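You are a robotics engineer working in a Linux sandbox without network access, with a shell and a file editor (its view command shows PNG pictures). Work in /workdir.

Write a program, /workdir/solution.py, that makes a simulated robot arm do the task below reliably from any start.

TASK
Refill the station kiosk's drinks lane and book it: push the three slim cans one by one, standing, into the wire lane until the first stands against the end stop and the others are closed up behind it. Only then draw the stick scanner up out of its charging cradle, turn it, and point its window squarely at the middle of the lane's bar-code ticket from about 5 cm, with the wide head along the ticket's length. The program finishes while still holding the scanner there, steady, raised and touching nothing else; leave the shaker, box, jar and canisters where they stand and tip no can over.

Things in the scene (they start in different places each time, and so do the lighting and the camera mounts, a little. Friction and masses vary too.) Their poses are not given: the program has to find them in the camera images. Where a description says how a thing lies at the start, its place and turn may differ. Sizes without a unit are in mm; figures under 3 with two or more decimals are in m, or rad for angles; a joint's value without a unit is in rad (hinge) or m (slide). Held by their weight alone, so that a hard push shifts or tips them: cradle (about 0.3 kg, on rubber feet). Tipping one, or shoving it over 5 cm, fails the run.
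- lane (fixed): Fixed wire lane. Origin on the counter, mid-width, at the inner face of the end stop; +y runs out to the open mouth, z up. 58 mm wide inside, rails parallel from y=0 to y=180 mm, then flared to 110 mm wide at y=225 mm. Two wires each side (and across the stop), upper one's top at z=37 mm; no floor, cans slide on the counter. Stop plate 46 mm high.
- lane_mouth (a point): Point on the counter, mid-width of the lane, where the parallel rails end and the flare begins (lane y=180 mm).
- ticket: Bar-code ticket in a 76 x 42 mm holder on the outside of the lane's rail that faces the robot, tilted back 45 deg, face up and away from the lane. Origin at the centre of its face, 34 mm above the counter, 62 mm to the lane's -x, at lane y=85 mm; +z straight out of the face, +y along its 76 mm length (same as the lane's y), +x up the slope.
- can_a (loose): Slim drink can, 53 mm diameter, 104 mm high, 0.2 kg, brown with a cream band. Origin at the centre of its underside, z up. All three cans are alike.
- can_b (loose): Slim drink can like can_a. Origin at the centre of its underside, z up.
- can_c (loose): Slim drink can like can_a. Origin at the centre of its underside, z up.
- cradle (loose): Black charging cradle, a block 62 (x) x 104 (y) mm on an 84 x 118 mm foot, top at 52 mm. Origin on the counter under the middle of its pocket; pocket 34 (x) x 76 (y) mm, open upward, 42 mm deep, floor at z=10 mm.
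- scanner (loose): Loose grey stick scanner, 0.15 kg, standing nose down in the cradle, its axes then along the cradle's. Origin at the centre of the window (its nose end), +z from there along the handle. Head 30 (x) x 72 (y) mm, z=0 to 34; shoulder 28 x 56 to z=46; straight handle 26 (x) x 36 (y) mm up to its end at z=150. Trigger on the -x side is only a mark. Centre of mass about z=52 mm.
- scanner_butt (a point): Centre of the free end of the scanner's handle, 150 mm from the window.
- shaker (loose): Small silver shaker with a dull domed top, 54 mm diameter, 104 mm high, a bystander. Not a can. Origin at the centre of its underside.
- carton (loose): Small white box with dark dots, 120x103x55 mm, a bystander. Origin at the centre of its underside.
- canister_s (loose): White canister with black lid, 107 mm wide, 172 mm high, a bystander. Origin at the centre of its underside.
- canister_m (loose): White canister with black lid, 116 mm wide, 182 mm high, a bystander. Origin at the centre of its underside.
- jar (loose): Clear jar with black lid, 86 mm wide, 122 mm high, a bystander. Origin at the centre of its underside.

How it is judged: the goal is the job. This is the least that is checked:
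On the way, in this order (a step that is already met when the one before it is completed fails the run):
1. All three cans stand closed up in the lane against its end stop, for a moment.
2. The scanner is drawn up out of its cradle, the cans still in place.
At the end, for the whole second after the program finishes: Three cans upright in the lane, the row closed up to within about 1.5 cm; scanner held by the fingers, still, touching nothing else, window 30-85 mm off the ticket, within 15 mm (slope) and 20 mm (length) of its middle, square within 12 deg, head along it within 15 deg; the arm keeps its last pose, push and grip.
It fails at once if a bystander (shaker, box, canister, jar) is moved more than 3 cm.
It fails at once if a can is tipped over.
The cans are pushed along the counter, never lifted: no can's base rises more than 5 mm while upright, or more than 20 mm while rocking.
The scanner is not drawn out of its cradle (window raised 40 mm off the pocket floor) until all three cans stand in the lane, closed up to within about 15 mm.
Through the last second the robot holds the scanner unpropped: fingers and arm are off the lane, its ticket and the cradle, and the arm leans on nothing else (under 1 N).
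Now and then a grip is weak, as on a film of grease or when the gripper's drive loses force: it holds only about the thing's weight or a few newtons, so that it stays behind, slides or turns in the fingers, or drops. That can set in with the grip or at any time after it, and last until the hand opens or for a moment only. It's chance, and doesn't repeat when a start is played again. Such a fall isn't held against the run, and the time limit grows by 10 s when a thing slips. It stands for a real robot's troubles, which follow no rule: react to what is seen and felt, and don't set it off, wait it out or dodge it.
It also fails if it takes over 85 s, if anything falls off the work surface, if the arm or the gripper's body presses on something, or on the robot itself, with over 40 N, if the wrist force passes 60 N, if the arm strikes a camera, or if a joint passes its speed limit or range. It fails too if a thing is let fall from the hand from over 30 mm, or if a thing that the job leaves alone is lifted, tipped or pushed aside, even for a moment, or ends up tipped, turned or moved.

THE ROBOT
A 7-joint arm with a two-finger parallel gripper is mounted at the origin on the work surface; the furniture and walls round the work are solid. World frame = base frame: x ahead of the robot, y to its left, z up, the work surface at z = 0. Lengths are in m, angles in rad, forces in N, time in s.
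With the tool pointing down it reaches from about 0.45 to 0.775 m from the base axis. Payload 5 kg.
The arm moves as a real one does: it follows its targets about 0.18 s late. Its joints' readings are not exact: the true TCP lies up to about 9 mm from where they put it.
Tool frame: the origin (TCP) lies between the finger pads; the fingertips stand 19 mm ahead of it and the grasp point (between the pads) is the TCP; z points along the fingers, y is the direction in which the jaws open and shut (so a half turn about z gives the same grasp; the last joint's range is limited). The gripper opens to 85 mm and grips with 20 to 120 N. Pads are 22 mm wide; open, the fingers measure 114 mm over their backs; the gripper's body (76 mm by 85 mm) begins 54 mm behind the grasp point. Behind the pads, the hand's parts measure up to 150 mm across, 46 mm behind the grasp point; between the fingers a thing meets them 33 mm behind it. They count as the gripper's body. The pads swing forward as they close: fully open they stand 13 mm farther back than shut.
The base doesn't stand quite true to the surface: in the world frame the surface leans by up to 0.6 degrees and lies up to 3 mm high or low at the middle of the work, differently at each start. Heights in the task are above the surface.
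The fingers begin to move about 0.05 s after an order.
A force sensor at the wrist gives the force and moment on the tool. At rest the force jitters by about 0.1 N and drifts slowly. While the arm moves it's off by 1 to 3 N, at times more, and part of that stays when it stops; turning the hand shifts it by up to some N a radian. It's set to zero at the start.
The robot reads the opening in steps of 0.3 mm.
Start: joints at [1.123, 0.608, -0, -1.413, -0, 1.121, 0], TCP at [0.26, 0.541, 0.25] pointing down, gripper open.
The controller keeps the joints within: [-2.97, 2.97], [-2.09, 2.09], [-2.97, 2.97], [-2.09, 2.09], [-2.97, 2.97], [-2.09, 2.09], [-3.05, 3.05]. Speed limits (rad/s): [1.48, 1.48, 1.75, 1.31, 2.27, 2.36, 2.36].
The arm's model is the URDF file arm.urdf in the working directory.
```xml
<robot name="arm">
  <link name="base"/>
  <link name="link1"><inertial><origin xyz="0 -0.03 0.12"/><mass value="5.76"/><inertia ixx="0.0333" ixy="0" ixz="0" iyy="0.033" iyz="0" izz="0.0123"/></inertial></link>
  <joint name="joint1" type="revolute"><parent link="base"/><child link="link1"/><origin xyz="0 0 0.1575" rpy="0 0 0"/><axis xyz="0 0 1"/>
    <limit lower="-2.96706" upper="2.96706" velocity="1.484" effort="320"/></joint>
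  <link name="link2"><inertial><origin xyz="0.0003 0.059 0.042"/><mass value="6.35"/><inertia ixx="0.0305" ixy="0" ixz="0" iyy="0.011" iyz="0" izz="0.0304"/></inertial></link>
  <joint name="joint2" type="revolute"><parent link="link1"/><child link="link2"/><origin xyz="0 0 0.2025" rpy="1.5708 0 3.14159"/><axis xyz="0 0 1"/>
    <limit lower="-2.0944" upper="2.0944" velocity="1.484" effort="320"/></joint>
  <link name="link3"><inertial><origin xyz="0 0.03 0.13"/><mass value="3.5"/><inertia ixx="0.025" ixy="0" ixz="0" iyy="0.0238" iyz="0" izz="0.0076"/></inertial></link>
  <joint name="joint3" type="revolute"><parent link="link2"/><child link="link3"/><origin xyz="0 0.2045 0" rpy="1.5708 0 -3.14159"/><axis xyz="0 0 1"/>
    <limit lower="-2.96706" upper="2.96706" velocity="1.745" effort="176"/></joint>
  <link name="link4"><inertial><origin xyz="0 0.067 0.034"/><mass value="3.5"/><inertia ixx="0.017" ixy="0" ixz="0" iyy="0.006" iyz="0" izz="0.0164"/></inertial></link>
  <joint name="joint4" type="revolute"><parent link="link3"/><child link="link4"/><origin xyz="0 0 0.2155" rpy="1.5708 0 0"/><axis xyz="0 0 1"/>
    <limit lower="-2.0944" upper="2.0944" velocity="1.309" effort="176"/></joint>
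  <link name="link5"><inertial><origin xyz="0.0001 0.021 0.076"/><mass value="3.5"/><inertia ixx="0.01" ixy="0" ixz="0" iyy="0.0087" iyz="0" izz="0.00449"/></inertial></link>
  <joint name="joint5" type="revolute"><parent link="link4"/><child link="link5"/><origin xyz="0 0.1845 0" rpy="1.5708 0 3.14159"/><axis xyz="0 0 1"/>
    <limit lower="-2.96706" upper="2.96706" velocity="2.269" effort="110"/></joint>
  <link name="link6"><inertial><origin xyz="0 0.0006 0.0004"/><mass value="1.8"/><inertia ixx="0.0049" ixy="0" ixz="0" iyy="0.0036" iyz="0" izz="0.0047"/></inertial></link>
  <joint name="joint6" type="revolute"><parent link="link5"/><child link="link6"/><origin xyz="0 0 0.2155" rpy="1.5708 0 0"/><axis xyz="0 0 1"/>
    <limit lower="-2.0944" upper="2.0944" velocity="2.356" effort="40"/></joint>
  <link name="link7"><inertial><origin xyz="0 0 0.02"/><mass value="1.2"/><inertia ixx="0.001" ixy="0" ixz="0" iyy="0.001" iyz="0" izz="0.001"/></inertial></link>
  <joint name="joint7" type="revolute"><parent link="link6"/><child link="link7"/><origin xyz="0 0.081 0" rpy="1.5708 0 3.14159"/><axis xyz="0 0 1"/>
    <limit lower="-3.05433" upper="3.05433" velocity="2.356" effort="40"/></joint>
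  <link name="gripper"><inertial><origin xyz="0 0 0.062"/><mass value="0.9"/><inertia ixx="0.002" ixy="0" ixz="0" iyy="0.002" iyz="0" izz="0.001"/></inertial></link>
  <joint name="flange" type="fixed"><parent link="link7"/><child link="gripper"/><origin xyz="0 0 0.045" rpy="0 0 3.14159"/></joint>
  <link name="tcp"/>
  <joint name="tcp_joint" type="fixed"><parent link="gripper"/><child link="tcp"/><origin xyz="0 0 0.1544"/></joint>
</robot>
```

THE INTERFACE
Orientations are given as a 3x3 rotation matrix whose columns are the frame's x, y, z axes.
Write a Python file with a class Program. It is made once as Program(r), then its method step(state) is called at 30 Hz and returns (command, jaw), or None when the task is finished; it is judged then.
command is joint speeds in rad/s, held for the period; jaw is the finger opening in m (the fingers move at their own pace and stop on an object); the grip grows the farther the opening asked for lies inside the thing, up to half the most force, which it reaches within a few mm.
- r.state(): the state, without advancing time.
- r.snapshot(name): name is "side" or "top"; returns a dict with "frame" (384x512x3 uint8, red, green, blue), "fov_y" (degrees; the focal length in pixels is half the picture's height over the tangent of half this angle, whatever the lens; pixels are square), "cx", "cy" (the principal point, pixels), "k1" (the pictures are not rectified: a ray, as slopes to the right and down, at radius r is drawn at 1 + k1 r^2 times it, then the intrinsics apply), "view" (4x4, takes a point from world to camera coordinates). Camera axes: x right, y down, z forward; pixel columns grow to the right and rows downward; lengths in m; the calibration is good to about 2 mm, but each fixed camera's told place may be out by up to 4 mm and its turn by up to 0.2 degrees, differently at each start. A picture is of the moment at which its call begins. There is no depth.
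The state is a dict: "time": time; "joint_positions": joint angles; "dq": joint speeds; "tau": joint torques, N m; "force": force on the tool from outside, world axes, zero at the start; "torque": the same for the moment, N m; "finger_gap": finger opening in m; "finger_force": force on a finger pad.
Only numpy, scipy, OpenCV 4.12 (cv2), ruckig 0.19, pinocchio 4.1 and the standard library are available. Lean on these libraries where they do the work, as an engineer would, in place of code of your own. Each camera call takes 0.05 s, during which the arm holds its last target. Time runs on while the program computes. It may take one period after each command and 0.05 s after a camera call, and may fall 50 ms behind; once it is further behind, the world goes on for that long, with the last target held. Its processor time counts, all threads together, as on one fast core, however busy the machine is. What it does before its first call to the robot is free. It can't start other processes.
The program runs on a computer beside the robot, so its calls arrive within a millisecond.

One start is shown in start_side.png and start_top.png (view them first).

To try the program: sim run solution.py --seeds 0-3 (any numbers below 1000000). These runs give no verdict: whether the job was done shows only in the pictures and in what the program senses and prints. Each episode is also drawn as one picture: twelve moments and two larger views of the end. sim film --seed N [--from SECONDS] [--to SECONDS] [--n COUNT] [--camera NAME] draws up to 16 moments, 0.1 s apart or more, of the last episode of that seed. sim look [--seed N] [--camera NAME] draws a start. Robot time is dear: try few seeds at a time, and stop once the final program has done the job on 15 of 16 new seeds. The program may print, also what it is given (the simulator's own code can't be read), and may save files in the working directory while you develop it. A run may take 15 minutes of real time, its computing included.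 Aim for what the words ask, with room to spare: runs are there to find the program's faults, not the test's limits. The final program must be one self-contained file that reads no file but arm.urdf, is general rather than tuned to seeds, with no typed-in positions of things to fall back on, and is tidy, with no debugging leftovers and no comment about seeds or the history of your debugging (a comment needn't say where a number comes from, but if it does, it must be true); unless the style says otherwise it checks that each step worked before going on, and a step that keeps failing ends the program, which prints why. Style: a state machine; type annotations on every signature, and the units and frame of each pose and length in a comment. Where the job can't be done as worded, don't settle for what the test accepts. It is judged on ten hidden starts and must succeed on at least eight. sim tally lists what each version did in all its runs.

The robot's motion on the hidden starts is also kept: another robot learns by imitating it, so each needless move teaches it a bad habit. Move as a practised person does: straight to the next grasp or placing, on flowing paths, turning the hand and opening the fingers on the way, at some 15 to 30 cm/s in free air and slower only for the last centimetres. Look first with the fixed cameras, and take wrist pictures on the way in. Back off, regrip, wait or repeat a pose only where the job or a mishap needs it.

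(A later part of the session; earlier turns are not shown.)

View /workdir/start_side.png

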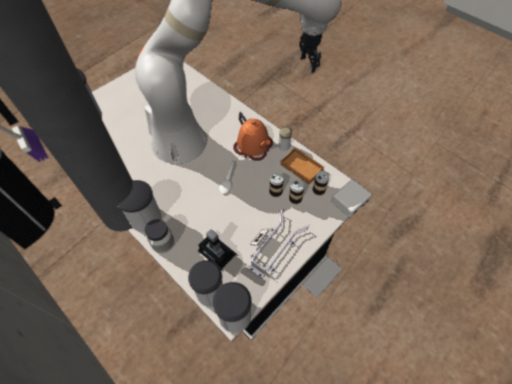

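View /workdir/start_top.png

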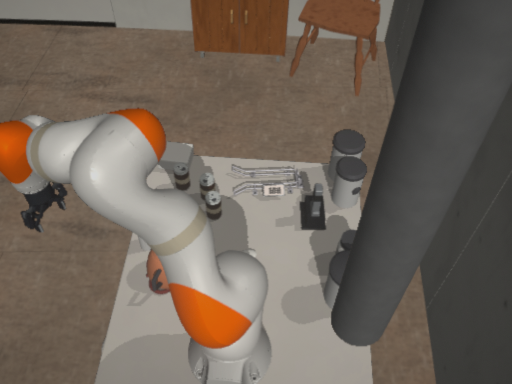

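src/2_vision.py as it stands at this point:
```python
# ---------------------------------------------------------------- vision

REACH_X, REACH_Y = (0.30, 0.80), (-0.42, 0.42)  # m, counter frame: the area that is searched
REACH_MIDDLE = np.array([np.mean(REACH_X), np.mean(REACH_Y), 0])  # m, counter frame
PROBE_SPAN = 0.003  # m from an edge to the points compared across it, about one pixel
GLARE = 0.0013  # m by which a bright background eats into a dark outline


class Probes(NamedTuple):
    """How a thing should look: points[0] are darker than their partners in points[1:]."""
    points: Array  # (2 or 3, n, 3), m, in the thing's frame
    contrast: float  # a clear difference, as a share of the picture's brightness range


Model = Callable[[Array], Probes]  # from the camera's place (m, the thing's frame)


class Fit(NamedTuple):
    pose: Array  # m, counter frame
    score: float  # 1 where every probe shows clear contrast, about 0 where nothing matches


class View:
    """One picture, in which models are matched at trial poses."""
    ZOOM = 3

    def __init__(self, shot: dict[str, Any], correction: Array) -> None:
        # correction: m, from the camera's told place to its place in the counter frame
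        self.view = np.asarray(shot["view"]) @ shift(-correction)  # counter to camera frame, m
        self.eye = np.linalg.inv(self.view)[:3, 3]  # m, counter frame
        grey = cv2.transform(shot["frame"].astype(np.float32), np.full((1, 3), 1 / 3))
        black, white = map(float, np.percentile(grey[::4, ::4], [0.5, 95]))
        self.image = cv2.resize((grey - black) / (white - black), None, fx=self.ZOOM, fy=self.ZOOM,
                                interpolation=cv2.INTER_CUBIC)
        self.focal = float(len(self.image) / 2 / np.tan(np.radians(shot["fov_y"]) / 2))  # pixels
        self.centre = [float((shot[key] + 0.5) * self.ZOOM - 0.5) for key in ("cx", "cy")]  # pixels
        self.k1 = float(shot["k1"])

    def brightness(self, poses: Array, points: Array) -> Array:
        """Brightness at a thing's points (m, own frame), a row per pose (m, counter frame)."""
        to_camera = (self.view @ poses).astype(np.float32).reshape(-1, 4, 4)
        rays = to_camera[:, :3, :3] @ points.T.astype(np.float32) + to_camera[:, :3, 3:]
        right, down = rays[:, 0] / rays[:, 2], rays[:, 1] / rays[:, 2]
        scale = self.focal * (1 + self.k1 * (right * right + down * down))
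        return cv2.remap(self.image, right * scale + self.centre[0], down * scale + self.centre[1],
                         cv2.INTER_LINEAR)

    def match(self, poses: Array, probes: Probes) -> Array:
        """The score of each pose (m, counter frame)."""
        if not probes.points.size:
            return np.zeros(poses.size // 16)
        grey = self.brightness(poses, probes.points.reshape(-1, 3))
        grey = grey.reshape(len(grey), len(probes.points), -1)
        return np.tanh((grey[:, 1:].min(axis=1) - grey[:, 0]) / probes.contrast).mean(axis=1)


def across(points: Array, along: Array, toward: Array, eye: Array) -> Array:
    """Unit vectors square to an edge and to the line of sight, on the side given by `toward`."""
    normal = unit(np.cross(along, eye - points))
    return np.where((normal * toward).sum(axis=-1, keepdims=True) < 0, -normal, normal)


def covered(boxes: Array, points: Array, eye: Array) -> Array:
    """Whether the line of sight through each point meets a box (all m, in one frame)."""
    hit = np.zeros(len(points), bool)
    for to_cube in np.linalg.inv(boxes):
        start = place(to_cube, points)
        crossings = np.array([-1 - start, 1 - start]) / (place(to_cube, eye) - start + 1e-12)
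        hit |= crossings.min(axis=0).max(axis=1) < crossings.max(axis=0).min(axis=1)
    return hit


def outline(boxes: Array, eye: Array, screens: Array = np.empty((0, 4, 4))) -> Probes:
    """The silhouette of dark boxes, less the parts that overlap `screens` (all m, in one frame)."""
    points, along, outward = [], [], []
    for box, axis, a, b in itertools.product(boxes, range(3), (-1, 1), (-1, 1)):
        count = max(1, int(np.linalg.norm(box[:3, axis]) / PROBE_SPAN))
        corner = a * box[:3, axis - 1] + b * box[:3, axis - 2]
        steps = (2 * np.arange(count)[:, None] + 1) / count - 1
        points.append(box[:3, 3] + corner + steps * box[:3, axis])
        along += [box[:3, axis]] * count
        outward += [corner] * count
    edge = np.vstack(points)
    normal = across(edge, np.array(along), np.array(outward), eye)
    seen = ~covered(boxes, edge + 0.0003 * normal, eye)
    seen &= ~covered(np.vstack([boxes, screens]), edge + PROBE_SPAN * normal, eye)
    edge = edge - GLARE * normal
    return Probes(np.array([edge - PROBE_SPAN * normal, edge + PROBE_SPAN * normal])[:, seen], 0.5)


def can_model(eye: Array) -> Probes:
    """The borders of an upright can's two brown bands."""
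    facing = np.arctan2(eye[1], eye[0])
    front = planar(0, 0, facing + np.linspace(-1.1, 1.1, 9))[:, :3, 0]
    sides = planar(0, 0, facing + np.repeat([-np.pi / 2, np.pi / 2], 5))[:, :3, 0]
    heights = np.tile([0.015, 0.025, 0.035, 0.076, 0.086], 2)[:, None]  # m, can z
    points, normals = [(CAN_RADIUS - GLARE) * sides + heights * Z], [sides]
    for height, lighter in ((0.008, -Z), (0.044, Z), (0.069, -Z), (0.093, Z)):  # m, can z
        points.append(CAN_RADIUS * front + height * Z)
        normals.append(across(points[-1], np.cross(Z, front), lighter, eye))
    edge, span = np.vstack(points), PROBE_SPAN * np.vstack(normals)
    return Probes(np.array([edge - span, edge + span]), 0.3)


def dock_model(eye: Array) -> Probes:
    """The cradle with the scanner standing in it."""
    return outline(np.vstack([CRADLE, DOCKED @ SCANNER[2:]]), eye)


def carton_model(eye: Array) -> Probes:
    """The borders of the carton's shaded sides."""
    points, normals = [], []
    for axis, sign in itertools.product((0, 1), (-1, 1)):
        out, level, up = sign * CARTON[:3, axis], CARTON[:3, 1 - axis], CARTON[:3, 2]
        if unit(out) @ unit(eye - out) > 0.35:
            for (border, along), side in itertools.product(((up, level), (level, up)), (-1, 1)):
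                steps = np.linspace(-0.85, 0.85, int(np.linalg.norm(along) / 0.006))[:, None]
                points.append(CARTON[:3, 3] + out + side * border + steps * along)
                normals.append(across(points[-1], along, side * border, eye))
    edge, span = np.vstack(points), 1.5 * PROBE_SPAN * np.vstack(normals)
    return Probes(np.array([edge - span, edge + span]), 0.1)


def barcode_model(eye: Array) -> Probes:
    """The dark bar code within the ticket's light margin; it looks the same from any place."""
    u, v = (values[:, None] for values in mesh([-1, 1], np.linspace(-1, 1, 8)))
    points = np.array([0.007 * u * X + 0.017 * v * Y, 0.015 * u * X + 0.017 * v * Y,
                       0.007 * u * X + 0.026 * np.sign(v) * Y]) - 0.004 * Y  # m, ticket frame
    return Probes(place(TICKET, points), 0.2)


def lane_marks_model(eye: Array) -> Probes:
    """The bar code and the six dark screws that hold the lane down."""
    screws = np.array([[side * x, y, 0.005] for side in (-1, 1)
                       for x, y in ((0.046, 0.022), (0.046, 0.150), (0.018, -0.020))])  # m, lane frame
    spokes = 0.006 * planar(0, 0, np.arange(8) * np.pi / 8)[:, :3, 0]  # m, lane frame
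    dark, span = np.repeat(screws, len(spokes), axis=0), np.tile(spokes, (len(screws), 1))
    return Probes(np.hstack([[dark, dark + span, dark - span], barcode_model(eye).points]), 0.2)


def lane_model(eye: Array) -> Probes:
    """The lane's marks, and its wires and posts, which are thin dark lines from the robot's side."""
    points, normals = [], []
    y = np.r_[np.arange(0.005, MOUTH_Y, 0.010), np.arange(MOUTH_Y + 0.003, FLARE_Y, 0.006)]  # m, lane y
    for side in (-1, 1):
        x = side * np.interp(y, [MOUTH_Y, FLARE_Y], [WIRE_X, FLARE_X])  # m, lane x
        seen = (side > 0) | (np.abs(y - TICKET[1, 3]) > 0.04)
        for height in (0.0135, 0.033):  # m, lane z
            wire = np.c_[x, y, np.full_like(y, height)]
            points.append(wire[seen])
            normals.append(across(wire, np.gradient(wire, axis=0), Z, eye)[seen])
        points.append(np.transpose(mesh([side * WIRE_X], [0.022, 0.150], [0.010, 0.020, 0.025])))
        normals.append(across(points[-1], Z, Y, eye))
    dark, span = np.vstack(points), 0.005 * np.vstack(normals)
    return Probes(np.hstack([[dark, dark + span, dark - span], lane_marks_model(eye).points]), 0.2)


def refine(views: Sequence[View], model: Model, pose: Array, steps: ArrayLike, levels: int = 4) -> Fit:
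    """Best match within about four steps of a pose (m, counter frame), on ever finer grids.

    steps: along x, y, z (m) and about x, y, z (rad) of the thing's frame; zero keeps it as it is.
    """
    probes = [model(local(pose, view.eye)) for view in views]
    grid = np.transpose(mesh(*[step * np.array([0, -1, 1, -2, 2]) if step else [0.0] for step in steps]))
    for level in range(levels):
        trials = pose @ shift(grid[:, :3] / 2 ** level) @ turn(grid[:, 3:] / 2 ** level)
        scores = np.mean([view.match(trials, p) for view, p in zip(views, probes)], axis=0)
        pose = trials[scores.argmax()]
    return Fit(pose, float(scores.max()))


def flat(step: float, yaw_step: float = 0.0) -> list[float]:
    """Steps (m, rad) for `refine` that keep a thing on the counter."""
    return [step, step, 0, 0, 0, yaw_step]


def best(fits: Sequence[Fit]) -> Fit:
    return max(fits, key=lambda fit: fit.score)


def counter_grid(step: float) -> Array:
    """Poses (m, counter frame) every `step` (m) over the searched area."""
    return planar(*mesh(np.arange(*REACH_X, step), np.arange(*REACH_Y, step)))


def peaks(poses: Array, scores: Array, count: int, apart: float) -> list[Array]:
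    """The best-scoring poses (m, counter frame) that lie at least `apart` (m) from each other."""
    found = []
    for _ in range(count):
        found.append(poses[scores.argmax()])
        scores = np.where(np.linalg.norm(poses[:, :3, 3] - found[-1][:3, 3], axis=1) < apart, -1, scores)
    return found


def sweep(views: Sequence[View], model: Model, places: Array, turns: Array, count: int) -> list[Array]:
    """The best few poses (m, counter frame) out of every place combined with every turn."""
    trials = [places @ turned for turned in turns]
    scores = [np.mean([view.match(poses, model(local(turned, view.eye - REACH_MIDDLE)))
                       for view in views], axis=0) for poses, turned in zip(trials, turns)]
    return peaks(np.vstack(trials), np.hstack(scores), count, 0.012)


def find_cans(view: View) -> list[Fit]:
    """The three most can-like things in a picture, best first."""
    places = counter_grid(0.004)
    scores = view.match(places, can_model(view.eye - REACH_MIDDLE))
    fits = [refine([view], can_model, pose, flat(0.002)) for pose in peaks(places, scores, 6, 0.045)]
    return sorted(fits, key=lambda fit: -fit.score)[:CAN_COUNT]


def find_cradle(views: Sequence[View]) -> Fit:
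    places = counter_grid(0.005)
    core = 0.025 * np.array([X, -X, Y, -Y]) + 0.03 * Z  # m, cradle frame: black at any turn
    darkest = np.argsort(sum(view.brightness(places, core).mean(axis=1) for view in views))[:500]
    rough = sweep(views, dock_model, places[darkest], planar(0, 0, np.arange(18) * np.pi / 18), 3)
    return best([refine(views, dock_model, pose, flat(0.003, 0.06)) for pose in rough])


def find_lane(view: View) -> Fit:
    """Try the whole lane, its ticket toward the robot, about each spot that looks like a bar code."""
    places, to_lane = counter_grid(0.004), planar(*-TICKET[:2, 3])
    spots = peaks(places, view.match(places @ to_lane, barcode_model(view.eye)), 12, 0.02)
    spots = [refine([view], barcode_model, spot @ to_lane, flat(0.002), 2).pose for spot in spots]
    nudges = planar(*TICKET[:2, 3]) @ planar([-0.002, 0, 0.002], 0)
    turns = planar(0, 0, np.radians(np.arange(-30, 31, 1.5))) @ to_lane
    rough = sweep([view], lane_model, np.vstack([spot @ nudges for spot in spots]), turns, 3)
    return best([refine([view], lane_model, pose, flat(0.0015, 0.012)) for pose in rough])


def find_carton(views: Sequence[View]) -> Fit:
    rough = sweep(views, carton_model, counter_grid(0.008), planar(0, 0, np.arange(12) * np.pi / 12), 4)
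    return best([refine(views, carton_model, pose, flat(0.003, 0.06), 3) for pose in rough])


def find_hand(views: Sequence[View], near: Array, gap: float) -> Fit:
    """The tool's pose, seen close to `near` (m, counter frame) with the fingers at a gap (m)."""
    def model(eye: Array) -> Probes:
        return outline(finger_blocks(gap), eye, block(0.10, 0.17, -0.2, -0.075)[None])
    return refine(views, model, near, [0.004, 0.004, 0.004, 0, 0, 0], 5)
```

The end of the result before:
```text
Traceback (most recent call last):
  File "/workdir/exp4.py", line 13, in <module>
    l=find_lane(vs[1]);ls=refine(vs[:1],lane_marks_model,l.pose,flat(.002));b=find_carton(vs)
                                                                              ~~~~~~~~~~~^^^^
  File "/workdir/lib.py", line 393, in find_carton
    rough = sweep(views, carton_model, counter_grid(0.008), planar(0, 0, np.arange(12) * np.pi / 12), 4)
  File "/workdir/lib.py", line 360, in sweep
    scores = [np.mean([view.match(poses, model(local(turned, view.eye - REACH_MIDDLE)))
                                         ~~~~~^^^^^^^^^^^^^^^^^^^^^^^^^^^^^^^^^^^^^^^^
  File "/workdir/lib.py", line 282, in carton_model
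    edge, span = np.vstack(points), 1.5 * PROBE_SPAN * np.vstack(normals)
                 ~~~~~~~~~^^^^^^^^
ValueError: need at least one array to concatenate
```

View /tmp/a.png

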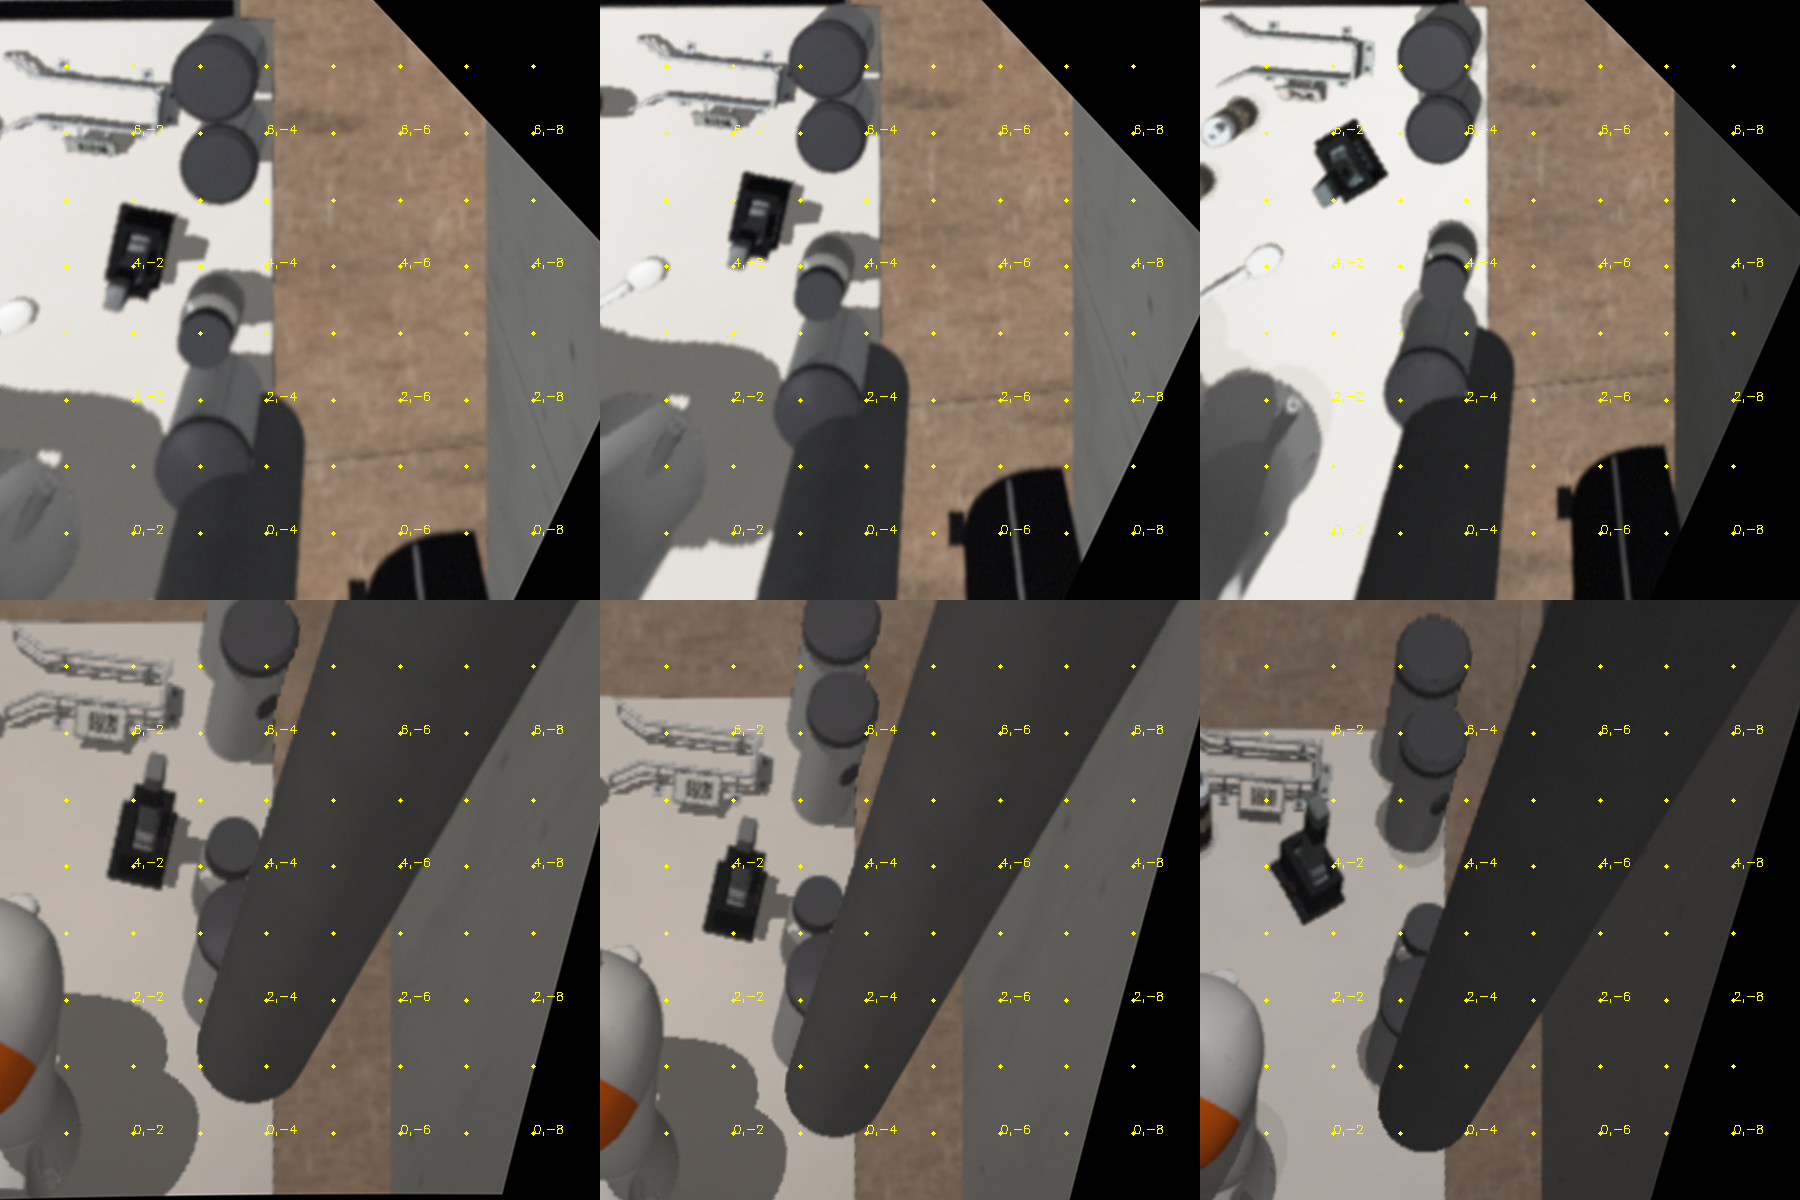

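```bash
cd /workdir; python - <<'E'
s=open('src/2_vision.py').read()
a=s.index('def carton_model');b=s.index('    edge, span = np.vstack(points), 1.5')
s=s[:a]+'''def carton_model(eye: Array) -> Probes:
    """The border of the carton's side that faces the camera, which is darker than top and counter."""
    axis = int(np.abs(eye[:2]).argmax())
    out, level, up = np.sign(eye[axis]) * CARTON[:3, axis], CARTON[:3, 1 - axis], CARTON[:3, 2]
    points, normals = [], []
    for (border, along), side in itertools.product(((up, level), (level, up)), (-1, 1)):
        steps = np.linspace(-0.85, 0.85, int(np.linalg.norm(along) / 0.006))[:, None]
        points.append(CARTON[:3, 3] + out + side * border + steps * along)
        normals.append(across(points[-1], along, side * border, eye))
'''+s[b:]
open('src/2_vision.py','w').write(s)
E
cat src/1_base.py src/2_vision.py > lib.py; python exp4.py
```

View /tmp/a.png

```text
0 0.47s can 0.62 0.59 0.59 [ 1.9 -2. ] | dock 0.55 0.62 [ 5.6 -5.3 -1.9] | lane 0.43 0.40 [1.5 0. ] box 0.84 [730. 269.  88.] h 5.9 hand 0.09 [  4.3   9.  -15.5]
1 0.27s can 0.69 0.69 0.69 [-2.  0.] | dock 0.53 0.61 [-7.2  7.2 -1.9] | lane 0.59 0.63 [-0.4 -0.8] box 0.79 [723. 276.  87.] h -7.7 hand 0.07 [ 4.1  1.6 -6.8]
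2 0.26s can 0.60 0.59 0.56 [ 2.5 -0.1] | dock 0.50 0.51 [-0.8 -3.1 -2.8] | lane 0.46 0.52 [0.1 0.7] box 0.78 [732. 277.  90.] h 0.1 hand 0.09 [  3.5   5.  -11. ]
3 0.25s can 0.58 0.58 0.57 [-0.6  0.2] | dock 0.64 0.65 [-6.1 -0.3 -2.1] | lane 0.40 0.61 [0.7 0.5] box 0.90 [729. 268.  91.] h -5.0 hand 0.08 [  3.3   5.6 -14.8]
4 0.25s can 0.55 0.53 0.52 [-0.8 -0.9] | dock 0.59 0.68 [-5.6 -0.5 -1.5] | lane 0.58 0.55 [-0.8 -0.7] box 0.86 [723. 268.  87.] h -4.5 hand 0.06 [  7.9   9.  -10. ]
5 0.25s can 0.60 0.59 0.58 [ 5.2 -2.7] | dock 0.56 0.63 [-8.1  0.3  0.6] | lane 0.46 0.50 [ 0.7 -1.5] box 0.85 [728. 273.  85.] h -6.6 hand 0.08 [  7.1   7.9 -10.5]
6 0.25s can 0.63 0.62 0.47 [-1.  2.] | dock 0.59 0.63 [ 0.5 -4.1  0.2] | lane 0.61 0.77 [-0.5  1.5] box 0.89 [726. 275.  90.] h 1.5 hand 0.06 [  2.4   2.2 -11.5]
7 0.25s can 0.54 0.52 0.49 [2.8 0.8] | dock 0.54 0.68 [3.5 0.7 0.9] | lane 0.45 0.62 [4.3 0.6] box 0.92 [729. 276.  89.] h 2.6 hand 0.07 [ 6.2  4.8 -7. ]
8 0.24s can 0.51 0.49 0.49 [-3.1 -0.1] | dock 0.58 0.68 [-1.   3.  -1.1] | lane 0.32 0.64 [-2.1  1.3] box 0.86 [728. 269.  92.] h -1.5 hand 0.07 [ 5.   7.  -0.8]
9 0.24s can 0.57 0.56 0.55 [-0.5 -0.8] | dock 0.59 0.66 [ 6.4 -0.7 -1.5] | lane 0.56 0.69 [-1.7 -1.1] box 0.87 [726. 273.  94.] h 5.3 hand 0.08 [ 5.2  9.7 -8. ]
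10 0.24s can 0.58 0.57 0.56 [ 2.9 -0.6] | dock 0.51 0.64 [-1.1 -5.   0.9] | lane 0.33 0.53 [1.1 0.6] box 0.75 [674. -64.  79.] h 0.3 hand 0.06 [  4.5   4.8 -11.5]
11 0.25s can 0.59 0.57 0.54 [-2.8 -1.2] | dock 0.47 0.65 [-10.7   1.4  -1.1] | lane 0.61 0.50 [-2.9 -0.9] box 0.59 [ 722. -117.  168.] h -9.0 hand 0.08 [  7.7   2.7 -11.5]
12 0.25s can 0.63 0.63 0.59 [1.2 0.2] | dock 0.59 0.67 [ 3.7 -0.6 -3. ] | lane 0.61 0.56 [ 1.9 -0.7] box 0.90 [728. 273.  90.] h 3.2 hand 0.08 [ 7.6  7.7 -4.3]
13 0.26s can 0.64 0.64 0.63 [ 1.2 -1.3] | dock 0.50 0.63 [ 6.  -0.9 -0.2] | lane 0.43 0.50 [ 0.6 -1.5] box 0.71 [729. 272.  89.] h 5.1 hand 0.08 [  4.1   8.  -13.5]
14 0.26s can 0.62 0.61 0.60 [-2.1  1.6] | dock 0.63 0.68 [-2.   9.7 -3.2] | lane 0.33 0.56 [-1.5 -0.2] box 0.92 [726. 276.  92.] h -3.7 hand 0.06 [7.6 1.3 7.2]
15 0.25s can 0.63 0.59 0.41 [ 5.  -1.1] | dock 0.56 0.54 [-8.1  2.9  0.9] | lane 0.57 0.65 [3.5 0. ] box 0.93 [726. 275.  88.] h -7.1 hand 0.07 [ 6.4  3.  -2.7]
16 0.25s can 0.63 0.62 0.60 [-3.   0.5] | dock 0.60 0.67 [ 0.3 -0.4 -2.6] | lane 0.62 0.75 [-1.  0.] box 0.86 [724. 272.  97.] h 0.4 hand 0.07 [5.3 6.3 4.5]
17 0.25s can 0.65 0.64 0.63 [1.9 0. ] | dock 0.60 0.60 [-1.9  5.4 -3. ] | lane 0.67 0.70 [-1.   0.3] box 0.78 [723. 273.  92.] h -2.9 hand 0.08 [  7.4   5.6 -10.5]
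18 0.27s can 0.57 0.57 0.57 [-0.5 -5.1] | dock 0.59 0.66 [ 1.7  2.4 -1.1] | lane 0.31 0.63 [-1.2 -1.4] box 0.88 [726. 277.  87.] h 0.8 hand 0.08 [ 6.1  4.6 -9.5]
19 0.27s can 0.62 0.62 0.59 [ 4.4 -1.8] | dock 0.47 0.63 [-7.8  9.   0. ] | lane 0.30 0.53 [ 4.1 -1.3] box 0.86 [731. 276.  87.] h -8.6 hand 0.08 [  4.1   2.2 -15.5]
20 0.25s can 0.68 0.66 0.65 [-5.8  2.5] | dock 0.43 0.47 [ 0.9 -1.  -3. ] | lane 0.05 0.31 [-3.5  0.9] box 0.66 [ 636. -145.  170.] h 1.0 hand 0.08 [14.6  3.3 -9.5]
21 0.25s can 0.66 0.65 0.65 [-0.9  2.5] | dock 0.61 0.60 [12.   3.2 -1.7] | lane 0.60 0.42 [1.6 1.1] box 0.83 [731. 276.  89.] h 9.1 hand 0.06 [6.1 5.7 3. ]
22 0.25s can 0.48 0.48 0.45 [ 2.2 -0.9] | dock 0.48 0.63 [-0.2 -2.4  0.6] | lane 0.32 0.56 [ 1.5 -0.4] box 0.85 [726. 268.  88.] h 0.4 hand 0.07 [  6.4   9.4 -11.5]
23 0.26s can 0.62 0.61 0.57 [ 0.5 -0.5] | dock 0.52 0.62 [ 7.4 -4.1 -0.2] | lane 0.34 0.65 [ 0.9 -1.6] box 0.72 [726. 271.  94.] h 7.0 hand 0.07 [ 12.2   5.2 -13.3]
24 0.25s can 0.63 0.62 0.62 [-1.6  2.3] | dock 0.59 0.49 [-3.9 12.1 -4.1] | lane 0.61 0.65 [-3.7  1.8] box 0.94 [724. 277.  93.] h -6.0 hand 0.08 [ 8.   1.1 -3. ]
25 0.25s can 0.63 0.61 0.61 [ 0.  -1.5] | dock 0.48 0.56 [-6.9 -3.4 -0.4] | lane 0.57 0.55 [-0.5  0.3] box 0.72 [723. 271.  87.] h -4.8 hand 0.08 [  5.7   0.9 -15.5]
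26 0.28s can 0.60 0.60 0.54 [1.2 0.1] | dock 0.59 0.66 [-10.    3.7   1.3] | lane 0.35 0.34 [0. 0.] box 0.94 [726. 268.  88.] h -9.0 hand 0.07 [ 7.6  2.5 -9. ]
27 0.26s can 0.68 0.66 0.62 [ 0.5 -1.3] | dock 0.56 0.64 [ 3.1 -3.3 -1.1] | lane 0.57 0.65 [ 2.  -0.4] box 0.90 [727. 278.  93.] h 3.3 hand 0.08 [ 3.6  3.  -6.8]
28 0.29s can 0.66 0.66 0.65 [-1.2  1.4] | dock 0.59 0.64 [ 4.   2.7 -2.1] | lane 0.50 0.82 [0.6 0.9] box 0.89 [728. 279.  82.] h 2.6 hand 0.08 [  4.4   0.4 -14.3]
29 0.25s can 0.58 0.50 0.49 [-4.5  0.5] | dock 0.58 0.68 [-4.6  2.1  0.6] | lane 0.23 0.17 [-1.5  0.6] box 0.82 [721. 279.  95.] h -4.3 hand 0.07 [ 6.6 -0.1  1.2]
30 0.25s can 0.69 0.68 0.44 [-3.  -0.8] | dock 0.50 0.57 [-8.5 -1.3 -0.4] | lane 0.40 0.64 [ 0.  -0.5] box 0.75 [720. 274.  95.] h -6.6 hand 0.08 [  6.3   5.  -14.3]
31 0.25s can 0.66 0.65 0.64 [ 6.9 -0.2] | dock 0.58 0.57 [ 6.5  5.1 -1.1] | lane 0.59 0.73 [ 7.5 -0.8] box 0.86 [729. 270.  83.] h 4.0 hand 0.08 [ 6.  10.2 -8. ]
32 0.25s can 0.56 0.56 0.54 [-0.4 -1.2] | dock 0.58 0.57 [ 3.1  3.3 -1.9] | lane 0.38 0.45 [ 0.2 -0.8] box 0.87 [731. 283.  89.] h 1.7 hand 0.06 [ 4.  -0.3 -5.5]
33 0.25s can 0.58 0.57 0.57 [0.1 0.6] | dock 0.44 0.58 [-0.4 -0.4 -3.2] | lane 0.52 0.46 [1.  0.7] box 0.85 [725. 272.  93.] h -0.2 hand 0.06 [ 4.6  6.7 -9.8]
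34 0.27s can 0.58 0.58 0.56 [0.1 1.1] | dock 0.48 0.56 [-6.6 -7.1  0.9] | lane 0.61 0.65 [2.  0.8] box 0.89 [724. 273.  93.] h -3.8 hand 0.07 [ 5.5  4.6 -8.5]
35 0.25s can 0.58 0.56 0.56 [ 3.6 -1.1] | dock 0.56 0.58 [-3.4  0.6 -1.3] | lane 0.29 0.49 [0.6 1.1] box 0.90 [728. 270.  87.] h -2.9 hand 0.08 [ 6.7  2.9 -9. ]
36 0.25s can 0.57 0.56 0.55 [-0.5  0. ] | dock 0.58 0.61 [-4.9 -2.2  0.6] | lane 0.59 0.60 [-0.2  0.8] box 0.90 [720. 273.  96.] h -3.3 hand 0.07 [ 8.3  4.  -4.5]
37 0.24s can 0.52 0.52 0.51 [-0.8  0.6] | dock 0.59 0.68 [-1.8  4.7 -1.7] | lane 0.56 0.46 [1.  0.1] box 0.83 [732. 269.  90.] h -2.6 hand 0.07 [  2.8   5.9 -14.5]
38 0.25s can 0.56 0.54 0.52 [ 1.  -1.8] | dock 0.57 0.66 [-0.1  0.4  0.9] | lane 0.52 0.58 [ 4.  -0.8] box 0.78 [732. 273.  89.] h -0.2 hand 0.08 [ 1.   1.5 -3. ]
39 0.25s can 0.51 0.51 0.47 [-1.4  0. ] | dock 0.50 0.60 [ 3.4 -2.8 -3. ] | lane 0.46 0.54 [-4.4  1.7] box 0.91 [732. 272.  90.] h 3.5 hand 0.08 [  3.8   7.3 -15.5]
[ 0.2 -0.2 -1.1  0.8 -1.1  0.4  0.  -1.1  5.9  4.7 -8.4] [2.6 1.5 5.4 4.2 1.5 2.3 0.9 4.7 2.4 2.9 5.7]
```

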